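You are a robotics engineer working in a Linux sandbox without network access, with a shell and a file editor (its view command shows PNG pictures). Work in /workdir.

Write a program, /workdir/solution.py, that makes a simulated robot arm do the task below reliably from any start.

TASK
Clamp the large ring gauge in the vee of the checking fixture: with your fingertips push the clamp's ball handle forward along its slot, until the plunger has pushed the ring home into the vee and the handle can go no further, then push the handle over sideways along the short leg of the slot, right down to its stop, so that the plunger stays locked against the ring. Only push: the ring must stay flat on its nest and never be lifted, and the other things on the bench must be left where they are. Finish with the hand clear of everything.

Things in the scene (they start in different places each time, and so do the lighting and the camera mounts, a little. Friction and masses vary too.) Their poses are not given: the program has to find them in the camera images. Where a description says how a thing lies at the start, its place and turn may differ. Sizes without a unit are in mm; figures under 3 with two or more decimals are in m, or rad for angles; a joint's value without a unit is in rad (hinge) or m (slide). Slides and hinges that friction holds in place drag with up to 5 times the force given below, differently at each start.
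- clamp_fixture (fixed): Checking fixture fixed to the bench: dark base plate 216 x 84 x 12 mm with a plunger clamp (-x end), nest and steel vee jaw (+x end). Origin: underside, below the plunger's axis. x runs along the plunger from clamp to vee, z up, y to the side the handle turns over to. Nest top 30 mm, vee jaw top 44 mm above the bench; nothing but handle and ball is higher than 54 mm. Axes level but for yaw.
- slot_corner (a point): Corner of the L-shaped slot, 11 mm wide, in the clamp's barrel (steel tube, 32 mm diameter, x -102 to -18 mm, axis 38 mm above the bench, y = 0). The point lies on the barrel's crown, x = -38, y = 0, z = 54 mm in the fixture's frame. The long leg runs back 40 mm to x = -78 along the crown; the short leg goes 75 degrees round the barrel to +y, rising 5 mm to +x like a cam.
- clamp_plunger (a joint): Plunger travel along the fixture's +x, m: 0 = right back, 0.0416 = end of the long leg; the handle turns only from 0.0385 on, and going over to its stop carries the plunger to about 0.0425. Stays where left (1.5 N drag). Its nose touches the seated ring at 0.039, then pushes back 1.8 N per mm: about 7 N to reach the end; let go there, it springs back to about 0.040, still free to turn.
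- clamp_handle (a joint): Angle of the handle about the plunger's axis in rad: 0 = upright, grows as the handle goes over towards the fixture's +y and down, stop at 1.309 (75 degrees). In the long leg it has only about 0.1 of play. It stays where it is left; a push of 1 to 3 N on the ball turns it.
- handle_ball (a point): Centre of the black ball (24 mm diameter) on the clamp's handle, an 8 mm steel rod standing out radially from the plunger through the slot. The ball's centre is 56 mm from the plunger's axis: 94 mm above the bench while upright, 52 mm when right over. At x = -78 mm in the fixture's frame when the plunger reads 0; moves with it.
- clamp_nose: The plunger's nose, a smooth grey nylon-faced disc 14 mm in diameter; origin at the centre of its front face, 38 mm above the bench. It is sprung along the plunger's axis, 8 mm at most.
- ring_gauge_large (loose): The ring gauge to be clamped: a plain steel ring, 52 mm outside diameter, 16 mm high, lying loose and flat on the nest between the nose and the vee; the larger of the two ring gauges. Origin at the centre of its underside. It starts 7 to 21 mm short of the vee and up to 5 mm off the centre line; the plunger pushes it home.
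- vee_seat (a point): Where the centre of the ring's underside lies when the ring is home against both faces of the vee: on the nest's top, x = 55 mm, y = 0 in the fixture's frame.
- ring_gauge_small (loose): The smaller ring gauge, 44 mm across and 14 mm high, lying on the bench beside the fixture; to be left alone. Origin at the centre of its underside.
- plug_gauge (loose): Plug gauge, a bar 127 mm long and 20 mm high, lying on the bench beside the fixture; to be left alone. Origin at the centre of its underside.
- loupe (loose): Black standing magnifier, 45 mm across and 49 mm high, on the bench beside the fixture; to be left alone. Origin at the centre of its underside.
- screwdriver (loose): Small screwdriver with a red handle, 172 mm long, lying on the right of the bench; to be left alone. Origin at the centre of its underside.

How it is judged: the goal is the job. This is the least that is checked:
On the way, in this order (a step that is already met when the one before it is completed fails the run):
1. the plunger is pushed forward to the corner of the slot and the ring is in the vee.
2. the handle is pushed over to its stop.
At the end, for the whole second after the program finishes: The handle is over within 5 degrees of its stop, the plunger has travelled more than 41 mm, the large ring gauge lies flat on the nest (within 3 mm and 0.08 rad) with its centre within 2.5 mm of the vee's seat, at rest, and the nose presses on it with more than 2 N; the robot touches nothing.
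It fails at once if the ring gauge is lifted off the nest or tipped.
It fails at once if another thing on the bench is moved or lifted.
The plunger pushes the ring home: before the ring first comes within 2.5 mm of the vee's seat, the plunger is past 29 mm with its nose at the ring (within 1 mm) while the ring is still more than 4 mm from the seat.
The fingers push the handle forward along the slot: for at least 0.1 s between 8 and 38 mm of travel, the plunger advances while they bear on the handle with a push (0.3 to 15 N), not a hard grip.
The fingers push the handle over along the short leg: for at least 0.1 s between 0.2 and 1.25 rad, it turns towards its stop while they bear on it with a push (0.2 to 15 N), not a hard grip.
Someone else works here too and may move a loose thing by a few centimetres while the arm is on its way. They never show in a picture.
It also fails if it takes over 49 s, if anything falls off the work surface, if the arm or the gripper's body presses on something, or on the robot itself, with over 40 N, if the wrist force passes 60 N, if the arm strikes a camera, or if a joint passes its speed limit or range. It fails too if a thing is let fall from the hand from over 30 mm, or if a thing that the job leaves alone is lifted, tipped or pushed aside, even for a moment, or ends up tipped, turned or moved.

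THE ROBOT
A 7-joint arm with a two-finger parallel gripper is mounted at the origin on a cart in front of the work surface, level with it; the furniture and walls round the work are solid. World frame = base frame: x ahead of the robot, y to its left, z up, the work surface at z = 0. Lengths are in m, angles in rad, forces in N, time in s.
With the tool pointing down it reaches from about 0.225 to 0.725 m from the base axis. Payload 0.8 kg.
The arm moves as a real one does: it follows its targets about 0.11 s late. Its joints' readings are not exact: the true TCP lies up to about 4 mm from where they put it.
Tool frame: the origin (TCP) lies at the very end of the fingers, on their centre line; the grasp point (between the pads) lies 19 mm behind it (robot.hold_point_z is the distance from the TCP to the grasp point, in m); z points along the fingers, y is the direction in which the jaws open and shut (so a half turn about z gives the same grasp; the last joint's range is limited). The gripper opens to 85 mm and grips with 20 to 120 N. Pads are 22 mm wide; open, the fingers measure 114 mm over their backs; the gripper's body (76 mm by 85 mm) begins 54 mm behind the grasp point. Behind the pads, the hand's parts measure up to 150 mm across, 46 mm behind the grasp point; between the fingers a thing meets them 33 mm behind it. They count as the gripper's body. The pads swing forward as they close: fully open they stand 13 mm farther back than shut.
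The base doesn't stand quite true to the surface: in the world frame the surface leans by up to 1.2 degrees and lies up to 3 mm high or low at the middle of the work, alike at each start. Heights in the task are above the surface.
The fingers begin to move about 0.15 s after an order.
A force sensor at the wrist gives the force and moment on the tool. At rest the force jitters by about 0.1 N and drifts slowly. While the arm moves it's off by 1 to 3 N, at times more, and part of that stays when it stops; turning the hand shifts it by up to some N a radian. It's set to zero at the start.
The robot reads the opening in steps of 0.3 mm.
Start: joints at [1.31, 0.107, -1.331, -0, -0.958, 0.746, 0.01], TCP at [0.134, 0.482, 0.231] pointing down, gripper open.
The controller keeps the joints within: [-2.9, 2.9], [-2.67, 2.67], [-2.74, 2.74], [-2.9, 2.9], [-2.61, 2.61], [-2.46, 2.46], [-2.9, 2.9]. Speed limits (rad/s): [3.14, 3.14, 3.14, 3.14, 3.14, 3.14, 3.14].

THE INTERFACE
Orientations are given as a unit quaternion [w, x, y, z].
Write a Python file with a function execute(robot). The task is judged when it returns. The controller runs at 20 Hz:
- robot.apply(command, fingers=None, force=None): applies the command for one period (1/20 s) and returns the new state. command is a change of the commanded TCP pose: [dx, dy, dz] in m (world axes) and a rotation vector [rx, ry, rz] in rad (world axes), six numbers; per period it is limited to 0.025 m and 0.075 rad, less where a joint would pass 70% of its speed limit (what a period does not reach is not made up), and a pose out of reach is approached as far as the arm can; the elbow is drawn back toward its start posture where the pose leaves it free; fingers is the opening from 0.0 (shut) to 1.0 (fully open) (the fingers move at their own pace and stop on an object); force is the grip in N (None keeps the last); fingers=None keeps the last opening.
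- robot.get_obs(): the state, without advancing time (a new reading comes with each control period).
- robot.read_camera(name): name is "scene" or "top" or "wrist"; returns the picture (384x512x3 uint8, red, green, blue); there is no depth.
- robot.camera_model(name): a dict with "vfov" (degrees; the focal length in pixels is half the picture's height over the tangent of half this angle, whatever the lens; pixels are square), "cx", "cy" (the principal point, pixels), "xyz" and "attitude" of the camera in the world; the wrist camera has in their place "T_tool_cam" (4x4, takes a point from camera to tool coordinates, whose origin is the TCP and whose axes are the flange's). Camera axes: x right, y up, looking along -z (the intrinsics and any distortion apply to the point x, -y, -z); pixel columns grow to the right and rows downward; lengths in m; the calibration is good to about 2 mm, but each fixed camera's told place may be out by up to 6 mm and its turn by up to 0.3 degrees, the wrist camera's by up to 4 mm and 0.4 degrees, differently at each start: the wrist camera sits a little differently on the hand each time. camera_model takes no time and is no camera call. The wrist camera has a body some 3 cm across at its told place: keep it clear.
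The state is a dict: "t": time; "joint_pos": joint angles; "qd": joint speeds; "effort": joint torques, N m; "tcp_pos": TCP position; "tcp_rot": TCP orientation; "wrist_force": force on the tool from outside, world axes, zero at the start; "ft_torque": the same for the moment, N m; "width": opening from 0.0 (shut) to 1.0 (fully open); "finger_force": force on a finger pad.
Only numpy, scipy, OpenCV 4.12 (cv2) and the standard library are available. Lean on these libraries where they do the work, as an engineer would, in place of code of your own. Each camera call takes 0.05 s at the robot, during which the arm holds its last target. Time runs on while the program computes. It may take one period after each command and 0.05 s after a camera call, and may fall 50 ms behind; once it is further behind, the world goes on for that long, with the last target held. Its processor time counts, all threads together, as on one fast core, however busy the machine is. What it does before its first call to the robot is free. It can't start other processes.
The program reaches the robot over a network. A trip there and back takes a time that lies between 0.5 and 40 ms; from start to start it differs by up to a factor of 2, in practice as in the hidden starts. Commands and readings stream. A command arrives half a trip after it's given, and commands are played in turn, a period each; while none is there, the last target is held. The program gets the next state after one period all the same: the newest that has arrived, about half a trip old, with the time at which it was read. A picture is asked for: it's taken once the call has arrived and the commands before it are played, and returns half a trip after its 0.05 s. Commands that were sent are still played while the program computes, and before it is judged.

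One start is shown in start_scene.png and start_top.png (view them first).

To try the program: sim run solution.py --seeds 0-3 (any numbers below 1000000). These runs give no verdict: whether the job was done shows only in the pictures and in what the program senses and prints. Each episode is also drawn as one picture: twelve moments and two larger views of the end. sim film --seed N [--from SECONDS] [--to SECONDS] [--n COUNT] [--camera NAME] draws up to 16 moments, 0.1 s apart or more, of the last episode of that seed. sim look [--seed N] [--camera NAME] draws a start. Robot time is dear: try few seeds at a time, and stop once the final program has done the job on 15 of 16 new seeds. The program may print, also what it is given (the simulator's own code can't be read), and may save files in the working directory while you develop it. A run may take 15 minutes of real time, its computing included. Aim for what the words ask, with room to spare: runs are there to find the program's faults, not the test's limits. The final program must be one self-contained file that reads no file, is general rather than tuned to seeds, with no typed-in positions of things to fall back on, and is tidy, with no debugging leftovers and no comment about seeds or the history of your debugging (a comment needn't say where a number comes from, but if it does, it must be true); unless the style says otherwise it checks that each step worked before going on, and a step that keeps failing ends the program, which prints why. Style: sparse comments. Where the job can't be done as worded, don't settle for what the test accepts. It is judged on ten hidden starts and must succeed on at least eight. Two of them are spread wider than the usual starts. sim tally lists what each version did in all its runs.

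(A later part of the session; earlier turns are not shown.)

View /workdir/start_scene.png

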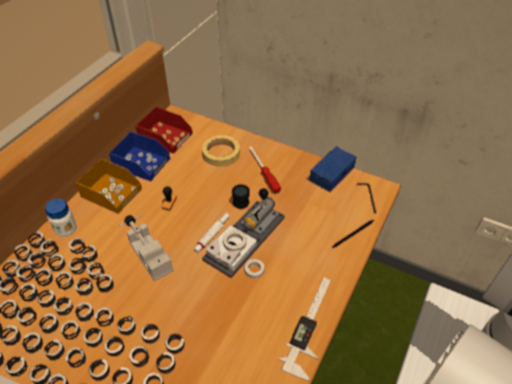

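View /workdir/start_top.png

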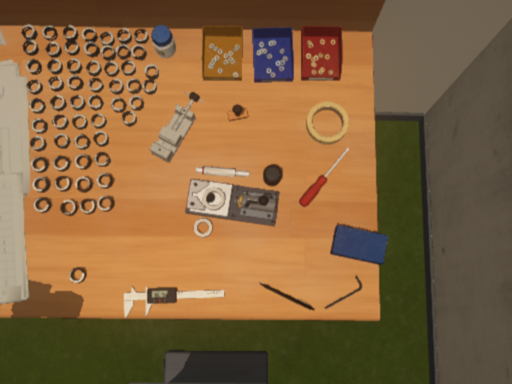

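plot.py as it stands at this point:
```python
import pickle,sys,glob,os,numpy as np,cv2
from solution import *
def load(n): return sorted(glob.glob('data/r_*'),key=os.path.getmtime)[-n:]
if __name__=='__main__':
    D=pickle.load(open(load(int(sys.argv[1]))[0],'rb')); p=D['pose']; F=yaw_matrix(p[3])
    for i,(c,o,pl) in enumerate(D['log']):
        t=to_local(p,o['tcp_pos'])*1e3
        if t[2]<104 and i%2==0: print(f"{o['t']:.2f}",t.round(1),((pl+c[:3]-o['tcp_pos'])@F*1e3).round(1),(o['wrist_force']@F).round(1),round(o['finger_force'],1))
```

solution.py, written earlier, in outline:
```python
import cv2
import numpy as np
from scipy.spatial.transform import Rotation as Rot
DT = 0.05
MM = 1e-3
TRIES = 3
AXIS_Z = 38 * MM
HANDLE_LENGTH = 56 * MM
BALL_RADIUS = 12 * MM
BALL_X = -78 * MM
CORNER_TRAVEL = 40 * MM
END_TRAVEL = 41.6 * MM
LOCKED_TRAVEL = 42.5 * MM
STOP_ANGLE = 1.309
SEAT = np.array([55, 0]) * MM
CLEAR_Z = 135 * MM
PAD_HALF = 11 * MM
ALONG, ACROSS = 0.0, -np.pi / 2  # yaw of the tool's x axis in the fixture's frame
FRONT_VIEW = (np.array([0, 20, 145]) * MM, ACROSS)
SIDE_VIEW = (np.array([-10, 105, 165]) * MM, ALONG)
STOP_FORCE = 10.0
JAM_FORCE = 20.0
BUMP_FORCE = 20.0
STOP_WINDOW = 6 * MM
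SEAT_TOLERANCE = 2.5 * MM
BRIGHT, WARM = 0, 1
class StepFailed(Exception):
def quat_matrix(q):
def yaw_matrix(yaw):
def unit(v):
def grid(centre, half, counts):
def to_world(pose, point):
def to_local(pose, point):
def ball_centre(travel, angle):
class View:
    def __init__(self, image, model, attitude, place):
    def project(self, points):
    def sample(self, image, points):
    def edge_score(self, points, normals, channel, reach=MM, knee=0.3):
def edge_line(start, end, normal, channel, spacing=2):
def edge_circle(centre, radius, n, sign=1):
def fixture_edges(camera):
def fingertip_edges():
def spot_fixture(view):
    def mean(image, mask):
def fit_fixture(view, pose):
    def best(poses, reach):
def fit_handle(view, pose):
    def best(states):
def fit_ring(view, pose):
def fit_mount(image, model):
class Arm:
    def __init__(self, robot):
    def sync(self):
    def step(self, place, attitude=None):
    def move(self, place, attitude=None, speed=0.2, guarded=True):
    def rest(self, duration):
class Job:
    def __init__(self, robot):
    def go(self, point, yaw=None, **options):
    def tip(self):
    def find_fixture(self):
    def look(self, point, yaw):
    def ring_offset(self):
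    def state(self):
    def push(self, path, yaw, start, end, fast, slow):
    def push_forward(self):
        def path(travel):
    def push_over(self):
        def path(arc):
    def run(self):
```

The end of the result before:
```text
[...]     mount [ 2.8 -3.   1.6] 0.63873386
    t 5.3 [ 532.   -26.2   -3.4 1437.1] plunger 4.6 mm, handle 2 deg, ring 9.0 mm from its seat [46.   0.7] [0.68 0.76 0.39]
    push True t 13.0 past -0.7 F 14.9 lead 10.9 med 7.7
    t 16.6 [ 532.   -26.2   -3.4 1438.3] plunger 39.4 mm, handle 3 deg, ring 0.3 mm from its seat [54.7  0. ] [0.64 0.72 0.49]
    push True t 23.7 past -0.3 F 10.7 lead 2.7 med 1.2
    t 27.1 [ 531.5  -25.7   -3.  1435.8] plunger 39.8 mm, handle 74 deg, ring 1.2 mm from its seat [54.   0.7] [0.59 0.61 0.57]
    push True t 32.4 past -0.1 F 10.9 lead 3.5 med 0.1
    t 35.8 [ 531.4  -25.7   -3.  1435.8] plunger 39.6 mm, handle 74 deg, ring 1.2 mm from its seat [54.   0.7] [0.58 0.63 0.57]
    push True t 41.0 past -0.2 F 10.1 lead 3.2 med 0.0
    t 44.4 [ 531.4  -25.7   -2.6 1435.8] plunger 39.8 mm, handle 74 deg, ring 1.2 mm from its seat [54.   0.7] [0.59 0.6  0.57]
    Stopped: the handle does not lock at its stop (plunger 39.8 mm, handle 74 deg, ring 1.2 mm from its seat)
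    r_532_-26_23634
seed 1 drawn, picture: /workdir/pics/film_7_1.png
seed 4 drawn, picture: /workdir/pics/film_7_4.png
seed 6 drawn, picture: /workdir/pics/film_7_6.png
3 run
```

```bash
cd /workdir; cat > ba.py <<'E'
from solution import *
import pickle,glob,os,sys
from scipy.optimize import least_squares
from scipy.sparse import lil_matrix
# episodes: list of (pose0, mount0, [(image,model,obs,state_id)])
EP=[]
for f in sorted(glob.glob('data/p1*')):
    D=pickle.load(open(f,'rb'));b=D['coarse']; EP.append((np.array([b[1],b[2],0,b[3]]),[(*s,0) for s in D['shots']],f))
for f in sorted(glob.glob('data/r_*'),key=os.path.getmtime)[:int(sys.argv[1])]:
    D=pickle.load(open(f,'rb')); EP.append((D['pose'],[(*s[1:],min(k,2)) for k,s in enumerate(D['shots'][1:4])],f))
G=dict(x0=-107.3,w=41.5,nx=6,ny=38.2,jx=103.5,sx=90.7,sy=23.3,sz=45,sr=4.3,f1=-90.3,f2=-32,fy=22,fz=21,fr=4.2,br=12,ro=25.7,ri=17,sh=-10.3,seam=1.4,fw=13.5,tx=11)
def L(a,b,n,ch,k): return np.c_[np.linspace(a,b,k)*MM,np.tile(n,(k,1)),np.full(k,ch)]
def fx(cam,g):
    e=[L((g['nx'],-35,30),(g['nx'],35,30),(1,0,0),0,24)]
    for s in (1,-1):
        out=s*cam[1]/MM; z,xe=(0 if out>42 else 12),(104 if out>0 else 0)
        e.append(L((-104,g['w']*s,z),(xe,g['w']*s,z),(0,s,0),1,30))
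        if cam[0]<0.06: e.append(L((g['jx'],8*s,44),(g['jx'],30*s,44),(1,0,0),1,6))
        e.append(edge_circle((g['sx'],g['sy']*s,g['sz']),g['sr'],14))
        if out<0: e.append(L((10,g['ny']*s,30),(55,g['ny']*s,30),(0,s,0),1,10))
        else:
            e.append(L((g['x0'],22*s,12),(g['x0'],40*s,12),(-1,0,0),1,6))
            e+=[edge_circle((x,g['fy']*s,g['fz']),g['fr'],14) for x in (g['f1'],g['f2'])]
    return np.concatenate(e)
def tips(g):
    e=[L((g['tx'],-6,0),(g['tx'],6,0),(0,0,1),1,8)]
    for s in (1,-1):
        e+=[L((11,g['seam']*s,-2),(11,g['seam']*s,-22),(0,s,0),0,6),L((11,7.5*s,g['sh']),(11,10.5*s,g['sh']),(0,0,1),0,3),L((11,g['fw']*s,-16),(11,g['fw']*s,-28),(0,s,0),0,6)]
    return np.concatenate(e)
names=[];x0=[];sig=[]
def add(n,v,s):
    i=len(x0); v=np.atleast_1d(v); x0.extend(v); sig.extend(np.broadcast_to(s,v.shape)); names.extend([n]*len(v)); return slice(i,i+len(v))
iG=add('G',list(G.values()),[.01 if k=='tx' else 3 for k in G]); iK=add('k',[0,0],[.1,.01]); iT=add('tilt',[0,0],.02); iR=add('grot',[0,0,0],.01)
VS=[];EI=[]
for pose,shots,f in EP:
    M,_=fit_mount(*shots[0][:2]); m=shots[0][1]; e=dict(f=f,mt=add('mt',(M-m['T_tool_cam'])[:3,3],.004),mr=add('mr',[0,0,0],.004),st={})
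    for im,m,o,st in shots:
        T=quat_matrix(o['tcp_rot']); v=View(im,m,T@M[:3,:3],o['tcp_pos']+T@M[:3,3]); p,_=fit_fixture(v,pose)
        if 'p' not in e: e['p']=add('pose',p,[.1,.1,.1,.1])
        if st not in e['st']:
            e['st'][st]=add('st',fit_handle(v,p)[0],[.02,.3]); e['ring',min(st,1)]=add('ring',SEAT if st else fit_ring(v,p)[0],.0001 if st else .02) if st<2 else e['ring',1]
        VS.append(dict(v=v,m=m,o=o,T=T,e=e,st=st,cam=to_local(p,v.place),d=add('dv',np.r_[(x0[e['p']]-p)[:3],0,0,0],[.002]*3+[.001]*3)))
    EI.append(e)
x0=np.array(x0);sig=np.array(sig);prior=x0.copy()
for i,n in enumerate(names):
    if n in('mt','dv'): prior[i]=0
A=np.linspace(0,2*np.pi,30,endpoint=False)[:,None]
def model(x,V):
    g=dict(zip(G,x[iG]));e=V['e'];p=x[e['p']]; st=x[e['st'][V['st']]]
    c=ball_centre(*st);ray=unit(c-V['cam']);a=unit(np.cross(ray,[1,0,0]));o=np.cos(A)*a+np.sin(A)*np.cross(ray,a)
    r=x[e['ring',min(V['st'],1)]]/MM
    E=np.r_[fx(V['cam'],g),np.c_[c+g['br']*MM*o,o,0*A],edge_circle((*r,46),g['ro'],24,-1),edge_circle((*r,46),g['ri'],24)]
    R=Rot.from_rotvec([*x[iT],0]).as_matrix()@yaw_matrix(p[3]); d=x[V['d']]
    T=Rot.from_rotvec(d[3:]).as_matrix()@V['T']
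    P=(E[:,:3]@R.T+p[:3]-V['o']['tcp_pos']-d[:3])@T; N=E[:,3:6]@R.T@T
    F=tips(g); P=np.r_[P,F[:,:3]];N=np.r_[N,F[:,3:6]];ch=np.r_[E[:,6],F[:,6]]
    M=np.array(V['m']['T_tool_cam']);Rm=M[:3,:3]@Rot.from_rotvec(x[e['mr']]+x[iR]).as_matrix()
    def pr(P):
        q=(P-M[:3,3]-x[e['mt']])@Rm; u=q[:,:2]*[1,-1]/-q[:,2:]; return V['v'].centre+V['v'].focal*(1+x[iK][1])*u*(1+x[iK][0]*(u**2).sum(1,keepdims=True))
    u=pr(P); return u,unit(pr(P+1e-4*N)-u),ch
def meas(x,rng):
    for V in VS:
        u,n,ch=model(x,V); s=np.arange(-rng-.5,rng+.51,.125)
        I=cv2.remap(V['v'].channels,(u[:,None]+s[:,None]*n[:,None]).astype('f4'),None,cv2.INTER_CUBIC); I=np.where(ch[:,None]>0,I[...,1],I[...,0])
        d=I[:,8:]-I[:,:-8];k=d.argmax(1);V['obs']=u+s[4:-4][k][:,None]*n;V['n']=n;V['w']=(d.max(1)>.04)&(k>0)&(k<d.shape[1]-1)
def res(x):
    r=[]
    for V in VS:
        q=((model(x,V)[0]-V['obs'])*V['n']).sum(1)*V['w']/.5; r.append(np.sign(q)*np.sqrt(np.log1p(q*q)))
    return np.concatenate(r+[(x-prior)/sig])
x=x0.copy();meas(x,3)
S=lil_matrix((len(res(x)),len(x)),dtype=int);i=0
for V in VS:
    n=len(V['w']);e=V['e']
    for sl in (iG,iK,iT,iR,e['p'],e['mt'],e['mr'],e['st'][V['st']],e['ring',min(V['st'],1)],V['d']): S[i:i+n,sl]=1
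    i+=n
for k in range(len(x)): S[i+k,k]=1
from scipy.optimize._numdiff import approx_derivative
for rng in (4,3,3,2,2,2):
    meas(x,rng)
    for it in range(4):
        J=approx_derivative(res,x,method='2-point',abs_step=sig*1e-4,sparsity=S).toarray()*sig; r=res(x)
        x=x-sig*np.linalg.solve(J.T@J+1e-3*np.eye(len(x)),J.T@r)*0.7
    print((res(x)**2).sum())
C=np.sqrt(np.diag(np.linalg.inv(J.T@J)))*sig
print({k:round(float(v),2) for k,v in zip(G,x[iG])});print('k',x[iK],C[iK],'tilt',np.degrees(x[iT]),'grot',np.degrees(x[iR]))
for e in EI: print(e['f'],(x[e['p']]*1e3).round(1),'mt',(x[e['mt']]*1e3).round(1),np.degrees(x[e['mr']]).round(2),[(round(x[s][0]*1e3,1),round(np.degrees(x[s][1]),1)) for s in e['st'].values()])
E
time python3 ba.py 4 | sed 's/np.float64//g'
```

```text
3753.586758009579
2968.0921517475517
2882.2849836660675
2431.724389525459
2405.73373466469
2402.4421530755326
{'x0': -107.65, 'w': 41.47, 'nx': 6.62, 'ny': 38.55, 'jx': 104.28, 'sx': 91.81, 'sy': 23.32, 'sz': 45.15, 'sr': 4.36, 'f1': -90.53, 'f2': -31.68, 'fy': 22.16, 'fz': 20.97, 'fr': 4.3, 'br': 11.69, 'ro': 26.13, 'ri': 17.73, 'sh': -10.15, 'seam': 1.38, 'fw': 14.02, 'tx': 11.0}
k [-0.00786729 -0.00833379] [0.00194606 0.00276489] tilt [-0.00338782  0.07729743] grot [-0.04150562 -0.23239253 -0.026993  ]
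data/p1_508_-63.pkl [ 512.   -65.6    1.4 1080.7] mt [ 7.4 -4.6 -1.7] [-0.25 -0.16 -0.02] [((3.9), (2.0))]
data/p1_524_-27.pkl [ 5.354e+02 -2.450e+01  7.000e-01  1.440e+03] mt [ 4.8 -4.3 -0.2] [-0.11 -0.07  0.09] [((5.5), (2.5))]
data/r_508_-66_23440.pkl [ 513.7  -65.     2.5 1079.7] mt [ 7.2 -4.5 -2.9] [ 0.03 -0.17 -0.1 ] [((3.9), (2.5)), ((40.5), (2.4)), ((40.2), (75.4))]
data/r_532_-24_23627.pkl [ 539.   -18.     7.8 2011.2] mt [10.1  0.3 -9.8] [ 0.06  0.17 -0.03] [((6.8), (3.6)), ((39.9), (3.7)), ((39.5), (75.4))]
data/r_509_-6_23628.pkl [ 516.3   -4.4    2.2 1145.7] mt [ 4.3 -2.5 -7.6] [ 0.1   0.12 -0.02] [((2.3), (2.9)), ((40.1), (2.8)), ((39.8), (75.5))]
data/r_532_-26_23634.pkl [ 537.2  -23.3    1.7 1439.4] mt [ 4.9 -4.2 -1.3] [ 0.1  -0.01  0.06] [((5.0), (2.9)), ((40.3), (2.9)), ((40.0), (75.0))]

real	0m50.006s
user	0m57.048s
sys	0m2.158s
```

```bash
cd /workdir; cat > ov.py <<'E'
from solution import *
import pickle,sys
from plot import load
def view(D,k):
    _,im,m,o=D['shots'][k];M=D['mount'];T=quat_matrix(o['tcp_rot']);return im,View(im,m,T@M[:3,:3],o['tcp_pos']+T@M[:3,3])
def draw(D,k,K=4,states=()):
    im,v=view(D,k);p,_=fit_fixture(v,D['pose']);h,_=fit_handle(v,p);r,_=fit_ring(v,p)
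    out=cv2.resize((255*(im/220).clip(0,1)**0.6).astype('u1')[...,::-1],None,fx=K,fy=K,interpolation=cv2.INTER_CUBIC)
    def dots(P,c):
        for uv in v.project(to_world(p,P)): cv2.circle(out,tuple(int(x) for x in np.round((uv+.5)*K-.5)),1,c,-1)
    cam=to_local(p,v.place);dots(fixture_edges(cam)[:,:3],(0,255,0));dots(edge_circle((*r/MM,46),26,30)[:,:3],(255,0,0))
    A=np.linspace(0,2*np.pi,30,endpoint=False)[:,None]
    for st,col in [(h,(0,0,255))]+[(s,(0,255,255)) for s in states]:
        c=ball_centre(*np.array(st));ray=unit(c-cam);a=unit(np.cross(ray,[1,0,0]));dots(c+.012*(np.cos(A)*a+np.sin(A)*np.cross(ray,a)),col)
    return out
if __name__=='__main__':
    o=[draw(pickle.load(open(f,'rb')),3,4,[(.0425,1.309)])[80:1300,1100:1900] for f in load(2)]
    cv2.imwrite('m.png',np.hstack(o))
E
python3 ov.py
```

View /workdir/m.png

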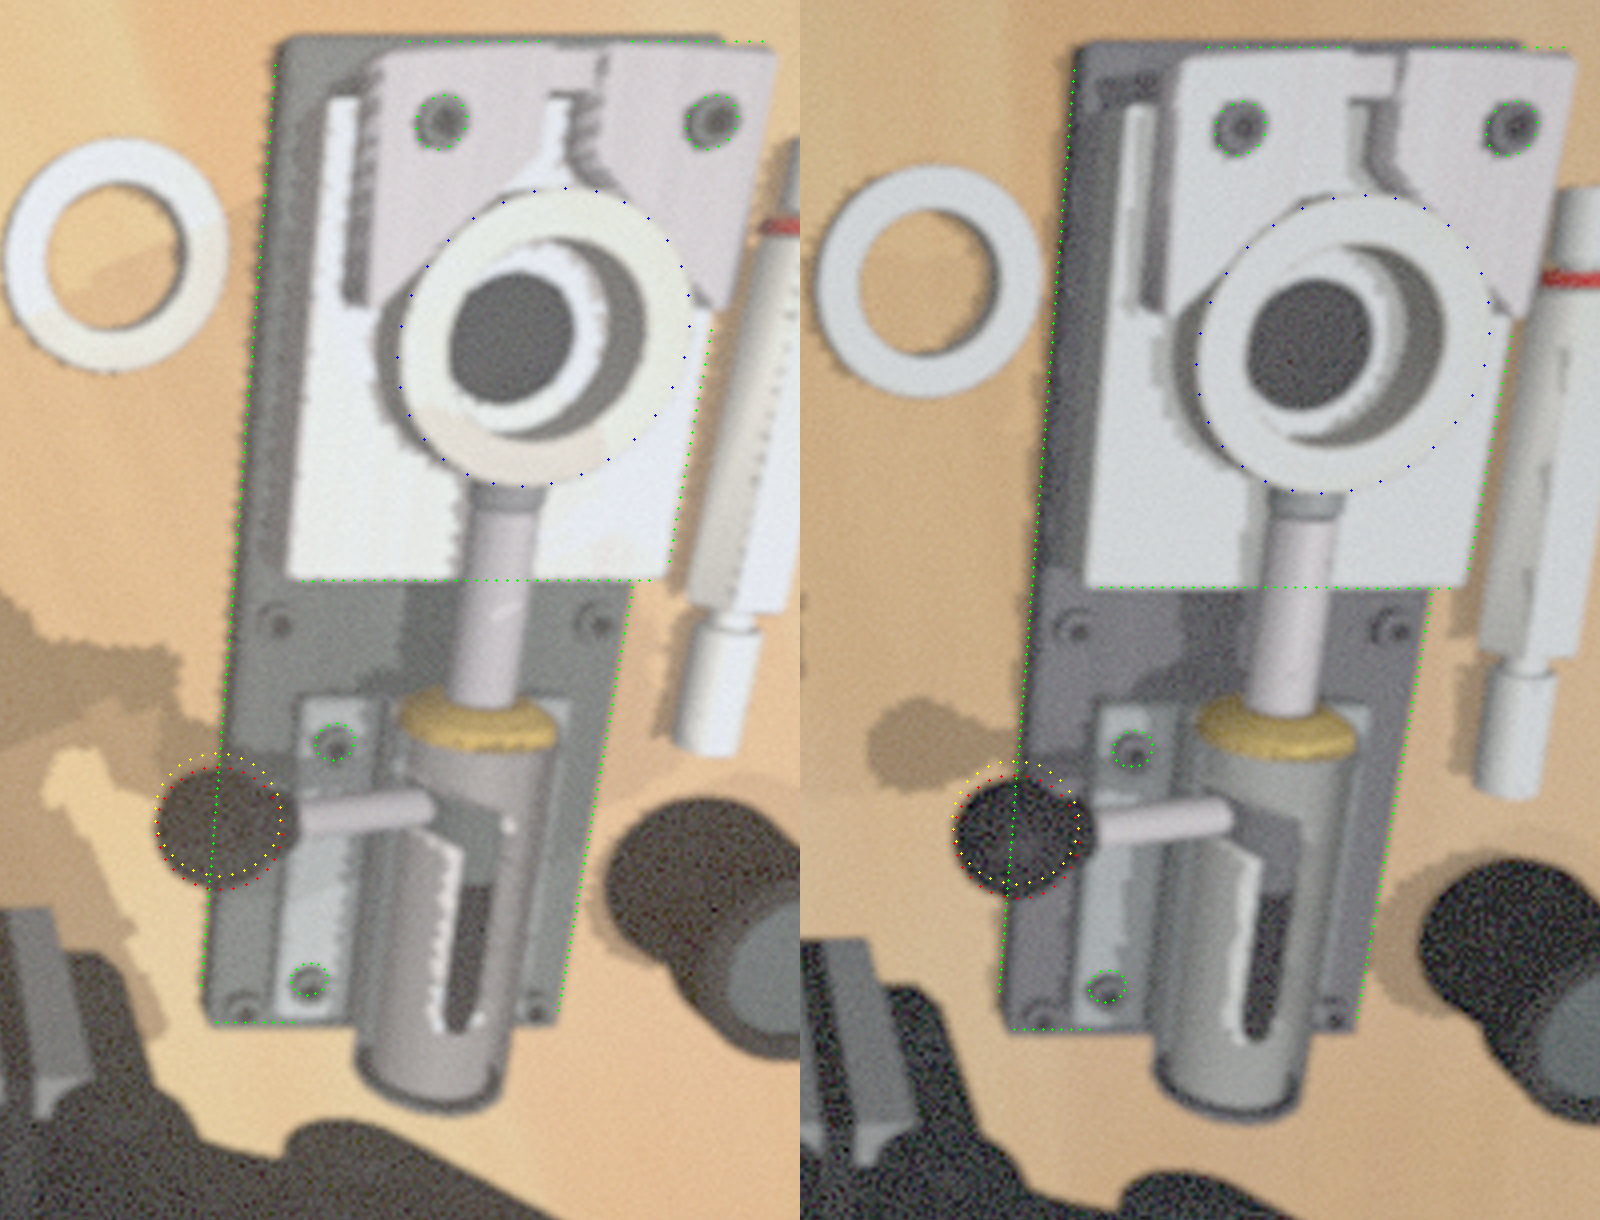

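```bash
cd /workdir; cat > extra.py <<'E'

def _run(self):
    self.find_fixture(); self.go(*FRONT_VIEW, speed=0.3); self.arm.rest(0.4); self.arm.sync()
    self.pose = self.look(*FRONT_VIEW)
    AB=(np.array([-47,25,130])*MM,ACROSS)
    self.push_forward(); self.look(*AB)
    globals()['TRIES']=1
    try: self.push_over()
    except StepFailed as e: print(e)
    self.look(*AB); self.look(*FRONT_VIEW); self.look(np.array([-47,25,220])*MM,ACROSS); self.look(*AB)
Job.run=_run
E
cat solution.py extra.py wrap.py > dev.py; sim run dev.py --seeds 2,3
```

```text
seed 2: ran (36.18 s, 3.98 s of it while the program computed)
  peaks (forces smoothed over 0.04 s; joint_speed as a share of its limit): {'wrist_N': 11.56, 'joint_speed': 0.46}
  printed:
    spot [ 0.504      -0.048       0.          1.15191731] 0.29297987
    mount [ 3.9 -2.   2.2] 0.68112975
    t 5.2 [ 502.   -53.7   -6.4 1149.4] plunger 0.6 mm, handle 5 deg, ring 14.5 mm from its seat [40.7  2. ] [0.67 0.76 0.47]
    push True t 12.6 past 0.1 F 10.8 lead 5.6 med 3.7
    t 16.0 [ 502.   -53.7   -5.6 1148.2] plunger 39.8 mm, handle 3 deg, ring 0.8 mm from its seat [54.7 -0.7] [0.63 0.74 0.59]
    t 17.3 [ 502.3  -54.    -6.4 1149.4] plunger 40.4 mm, handle 3 deg, ring 0.3 mm from its seat [54.7  0. ] [0.63 0.76 0.68]
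    push True t 23.6 past -3.9 F 10.2 lead -0.7 med 1.8
    t 27.0 [ 503.6  -54.4   -4.9 1149.4] plunger 39.6 mm, handle 75 deg, ring 1.2 mm from its seat [54.   0.7] [0.59 0.62 0.64]
    the handle does not lock at its stop (plunger 39.6 mm, handle 75 deg, ring 1.2 mm from its seat)
    t 29.8 [ 502.8  -54.4   -5.2 1150.7] plunger 41.0 mm, handle 76 deg, ring 1.0 mm from its seat [54.  0.] [0.65 0.48 0.68]
    t 31.2 [ 502.3  -53.9   -6.  1150.7] plunger 40.4 mm, handle 76 deg, ring 0.3 mm from its seat [54.7  0. ] [0.65 0.65 0.6 ]
    t 32.7 [ 503.6  -55.3   -4.5 1151.9] plunger 41.6 mm, handle 81 deg, ring 1.2 mm from its seat [54.  -0.7] [0.62 0.63 0.65]
    t 34.3 [ 502.1  -54.2   -6.  1149.4] plunger 40.8 mm, handle 74 deg, ring 1.2 mm from its seat [54.  -0.7] [0.65 0.48 0.68]
    r_502_-53_23886
seed 3: ran (37.35 s, 3.56 s of it while the program computed)
  peaks (forces smoothed over 0.04 s; joint_speed as a share of its limit): {'wrist_N': 14.6, 'joint_speed': 0.45}
  printed:
    spot [ 0.556      -0.104       0.          1.67551608] 0.31809384
    mount [ 2.2 -2.   1.2] 0.576826
    t 5.6 [ 561.3  -99.7   -4.5 1644. ] plunger 5.8 mm, handle 3 deg, ring 21.7 mm from its seat [33.3  0. ] [0.66 0.73 0.31]
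    push True t 13.4 past -0.6 F 14.0 lead 11.6 med 7.0
    t 17.0 [ 561.4  -99.6   -4.1 1644. ] plunger 39.6 mm, handle 3 deg, ring 0.3 mm from its seat [54.7  0. ] [0.61 0.66 0.47]
    t 18.3 [ 561.4  -99.7   -4.1 1644. ] plunger 40.0 mm, handle 3 deg, ring 0.8 mm from its seat [54.7 -0.7] [0.59 0.68 0.62]
    push True t 25.2 past -1.0 F 10.7 lead 2.0 med 3.5
    t 28.6 [ 560.4 -100.2   -4.5 1641.5] plunger 39.8 mm, handle 73 deg, ring 1.0 mm from its seat [54.  0.] [0.57 0.58 0.57]
    the handle does not lock at its stop (plunger 39.8 mm, handle 73 deg, ring 1.0 mm from its seat)
    t 31.4 [ 561.7  -99.8   -3.7 1644. ] plunger 40.8 mm, handle 82 deg, ring 0.8 mm from its seat [54.7 -0.7] [0.61 0.43 0.62]
    t 32.6 [ 561.3  -99.7   -4.5 1645.3] plunger 40.2 mm, handle 75 deg, ring 0.8 mm from its seat [54.7 -0.7] [0.63 0.61 0.46]
    t 34.2 [ 561.9  -99.8   -4.5 1644. ] plunger 40.4 mm, handle 58 deg, ring 0.8 mm from its seat [54.7 -0.7] [0.61 0.56 0.58]
    t 35.7 [ 561.   -99.6   -4.5 1644. ] plunger 40.8 mm, handle 80 deg, ring 0.8 mm from its seat [54.7 -0.7] [0.61 0.41 0.61]
    r_561_-99_23888
seed 2 drawn, picture: /workdir/pics/film_9_2.png
seed 3 drawn, picture: /workdir/pics/film_9_3.png
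2 run
```

```bash
cd /workdir; cat > t6.py <<'E'
from ov import *
rows=[]
D=pickle.load(open(load(2)[0],'rb'))
for k,z in ((3,.054),(5,.054),(5,.038)):
    im,v=view(D,k);p,_=fit_fixture(v,D['pose'])
    X,Y=np.meshgrid(np.arange(-115,35,0.1),np.arange(30,-20,-0.1))
    a=cv2.remap(im,v.project(to_world(p,np.stack([X/1e3,Y/1e3,0*X+z],-1))).astype('f4'),None,cv2.INTER_CUBIC)
    a=np.ascontiguousarray((255*(a/200).clip(0,1)**0.6).astype('u1')[...,::-1])
    for x in (-102,-83.5,-78,-38,-32.5,-18,29): cv2.line(a,(int((x+115)*10),0),(int((x+115)*10),500),(0,0,255),1);cv2.putText(a,str(x),(int((x+115)*10),490),0,.5,(0,0,255))
    rows.append(a)
cv2.imwrite('m.png',np.vstack(rows))
im=np.full((800,1400,3),255,'u1')
cols=[(0,0,255),(0,160,0),(255,0,0),(0,160,160),(160,0,160),(0,0,0)]
for x in range(32,45): cv2.line(im,((x-32)*100,0),((x-32)*100,800),(220,220,220));cv2.putText(im,str(x),((x-32)*100,790),0,.5,(0,0,0))
for f in range(0,18,2): cv2.line(im,(0,800-f*45),(1400,800-f*45),(220,220,220));cv2.putText(im,str(f),(0,800-f*45),0,.5,(0,0,0))
for f,c in zip(load(6),cols):
    D=pickle.load(open(f,'rb'));p=D['pose'];F=yaw_matrix(p[3]);P=[]
    for _,o,_ in D['log']:
        t=to_local(p,o['tcp_pos'])*1e3
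        if t[2]<87 and o['t']<17: P.append((t[0]+101,-o['wrist_force']@F[:,0],o['finger_force']))
    P=np.array(P); i=np.argmax(P[:,2]>0.2); print(f,'first contact',P[i-1:i+3,[0,2]].round(2).tolist())
    cv2.polylines(im,[np.c_[(P[:,0]-32)*100,800-2*P[:,2]*45].astype('i4')],False,c,2)
cv2.imwrite('m2.png',im)
E
python3 t6.py
```

View /workdir/m.png

View /workdir/m2.png

```text
data/r_508_-66_23440.pkl first contact [[2.67, 0.0], [3.2, 0.52], [3.29, 0.91], [3.46, 1.72]]
data/r_532_-24_23627.pkl first contact [[7.14, 0.0], [7.81, 0.59], [7.89, 0.93], [8.0, 1.47]]
data/r_509_-6_23628.pkl first contact [[2.08, 0.0], [2.74, 0.65], [2.84, 1.08], [2.98, 1.89]]
data/r_532_-26_23634.pkl first contact [[4.92, 0.0], [5.31, 0.95], [5.4, 1.39], [5.57, 2.24]]
data/r_502_-53_23886.pkl first contact [[1.58, 0.03], [1.86, 1.14], [1.95, 1.61], [2.45, 1.73]]
data/r_561_-99_23888.pkl first contact [[6.68, 0.04], [6.94, 1.04], [6.99, 1.29], [7.13, 2.02]]
```

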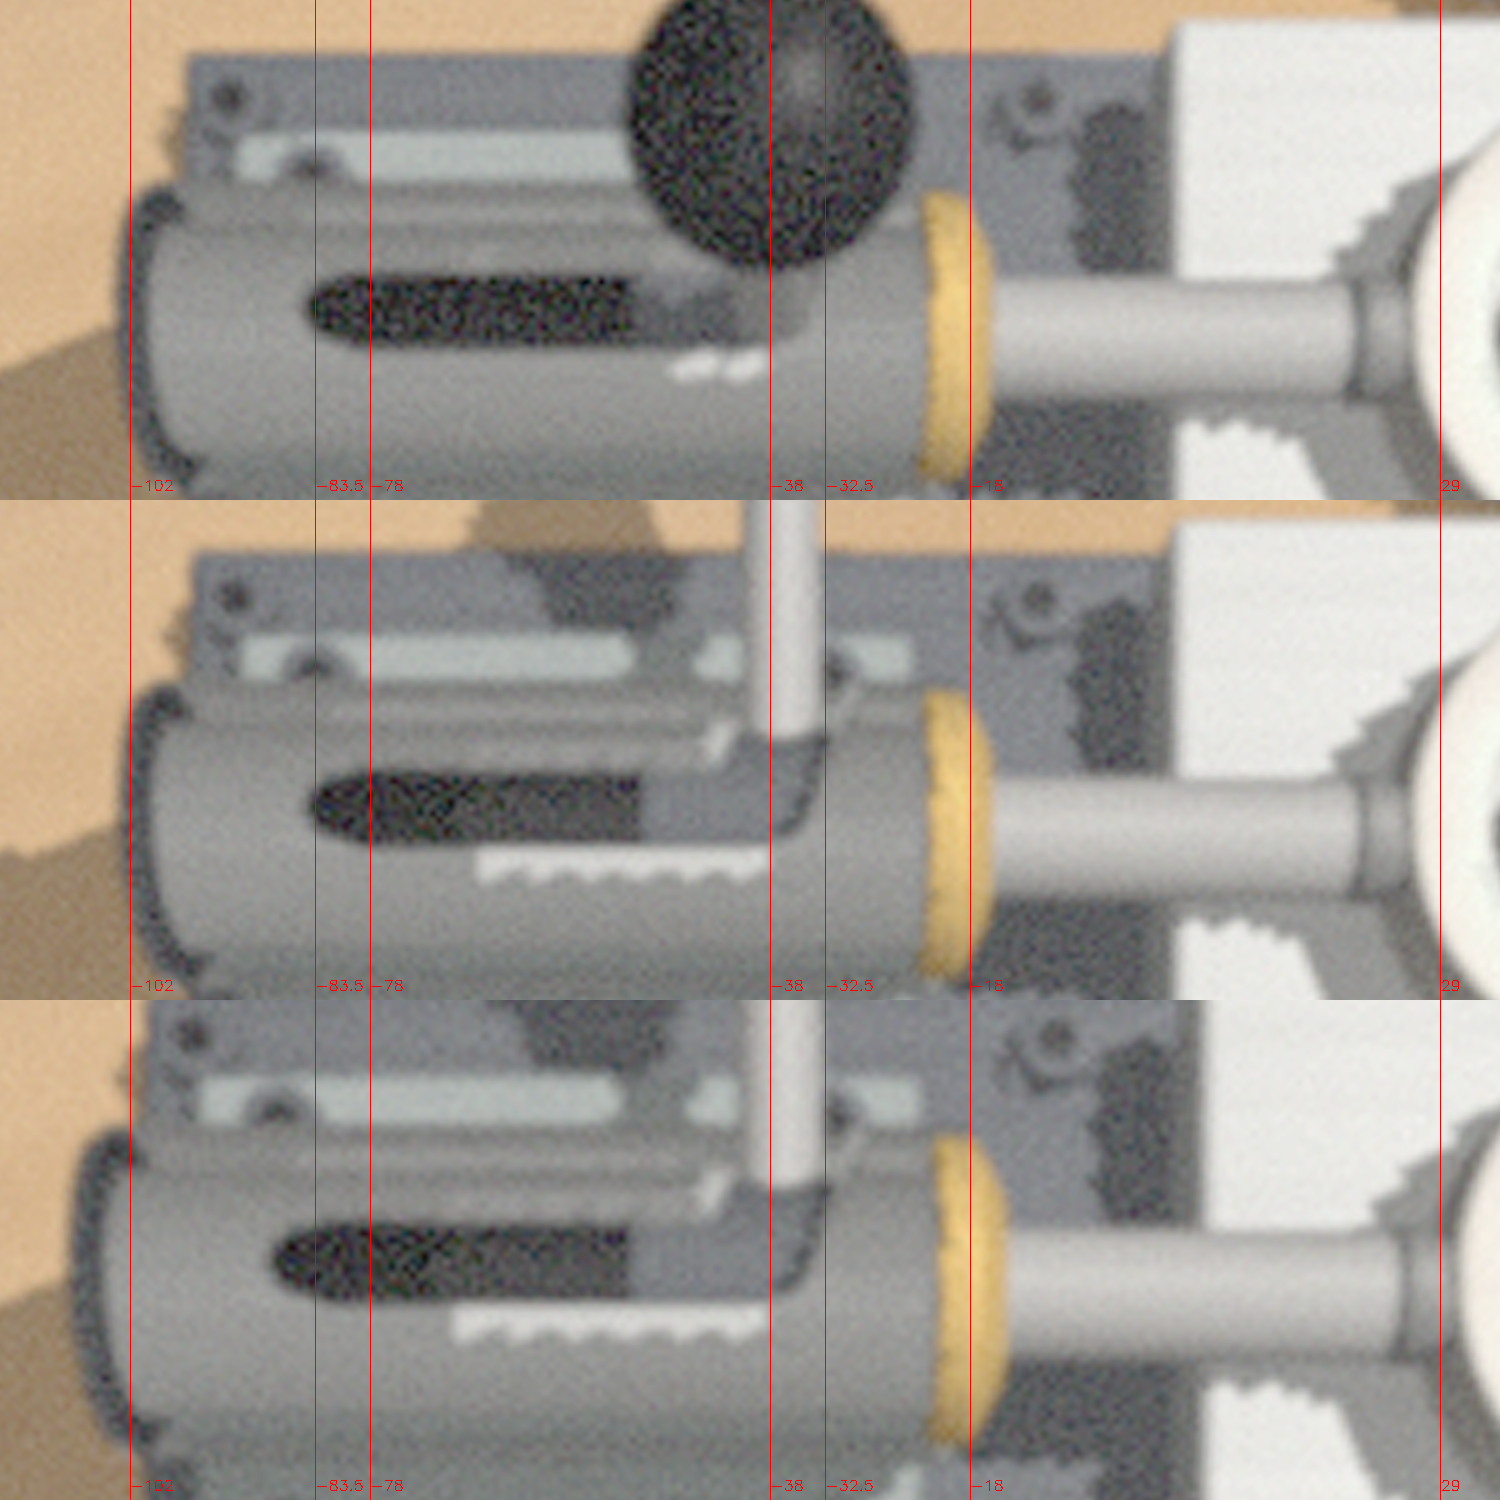

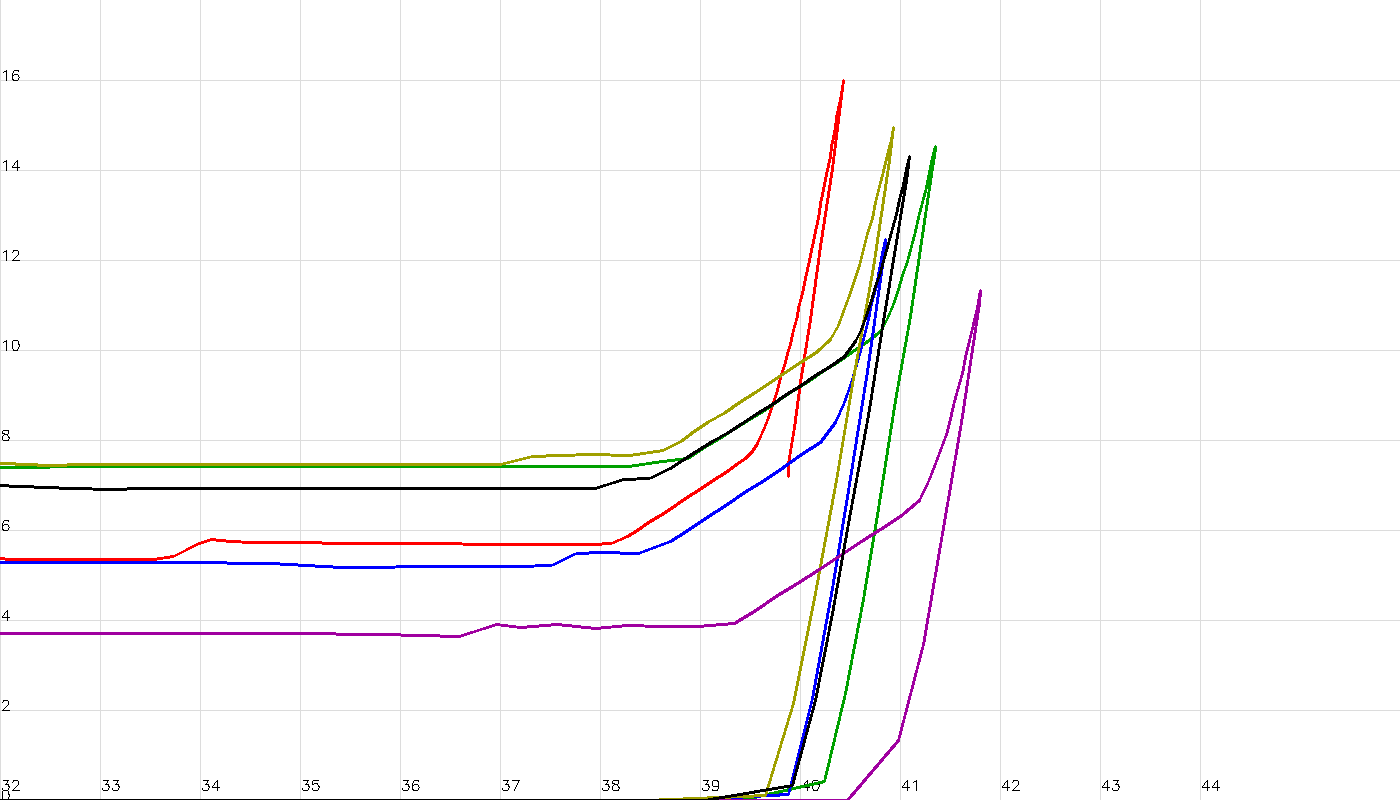

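```bash
cd /workdir; cat > extra.py <<'E'

def _run(self):
    self.find_fixture(); self.go(*FRONT_VIEW, speed=0.3); self.arm.rest(0.4); self.arm.sync()
    self.pose = self.look(*FRONT_VIEW)
    AB=(np.array([-47,25,130])*MM,ACROSS); AB0=(np.array([-87,25,130])*MM,ACROSS)
    def path(s): return np.array([BALL_X - s + BALL_RADIUS + PAD_HALF, 0.002, 0.084]), np.array([-1.0, 0, 0])
    self.push(path, ALONG, -self.travel, 0, 0.01, 0.007)
    self.look(*AB0); self.look(*AB)
    self.push_forward(); self.look(*AB)
    globals()['TRIES']=1
    try: self.push_over()
    except StepFailed as e: print(e)
    self.look(*AB)
Job.run=_run
E
cat solution.py extra.py wrap.py > dev.py; sim run dev.py --seeds 7
```

```text
seed 7: ran (42.27 s, 3.33 s of it while the program computed)
  peaks (forces smoothed over 0.04 s; joint_speed as a share of its limit): {'wrist_N': 13.16, 'joint_speed': 0.44}
  printed:
    spot [0.476      0.04       0.         1.25663706] 0.35200578
    mount [ 2.2 -0.5  1.2] 0.6481638
    t 4.7 [ 480.6   37.9   -4.5 1290.9] plunger -2.8 mm, handle 2 deg, ring 19.3 mm from its seat [36.   3.4] [0.68 0.75 0.37]
    push True t 10.2 past 3.0 F 10.1 lead 9.3 med 0.0
    t 13.6 [ 481.1   37.5   -3.  1288.4] plunger -2.0 mm, handle 2 deg, ring 18.9 mm from its seat [36.7  4.8] [0.58 0.69 0.41]
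    t 14.9 [ 480.9   37.5   -3.4 1290.9] plunger -2.2 mm, handle 2 deg, ring 18.9 mm from its seat [36.7  4.8] [0.67 0.74 0.39]
    push True t 22.9 past -0.5 F 12.4 lead 9.4 med 5.8
    t 26.4 [ 480.7   37.8   -3.7 1292.1] plunger 40.0 mm, handle 2 deg, ring 0.3 mm from its seat [55.3  0. ] [0.64 0.68 0.44]
    t 27.7 [ 480.6   37.8   -3.7 1289.6] plunger 40.4 mm, handle 2 deg, ring 0.8 mm from its seat [54.7 -0.7] [0.65 0.68 0.61]
    push True t 34.4 past -2.1 F 10.4 lead 1.4 med 2.9
    t 37.9 [ 481.4   38.4   -3.4 1289.6] plunger 39.4 mm, handle 74 deg, ring 1.2 mm from its seat [54.   0.7] [0.6  0.57 0.56]
    the handle does not lock at its stop (plunger 39.4 mm, handle 74 deg, ring 1.2 mm from its seat)
    t 40.5 [ 480.9   37.5   -3.4 1290.9] plunger 41.0 mm, handle 80 deg, ring 0.8 mm from its seat [54.7 -0.7] [0.67 0.42 0.61]
    r_480_37_24055
seed 7 drawn, picture: /workdir/pics/film_10_7.png
1 run
```

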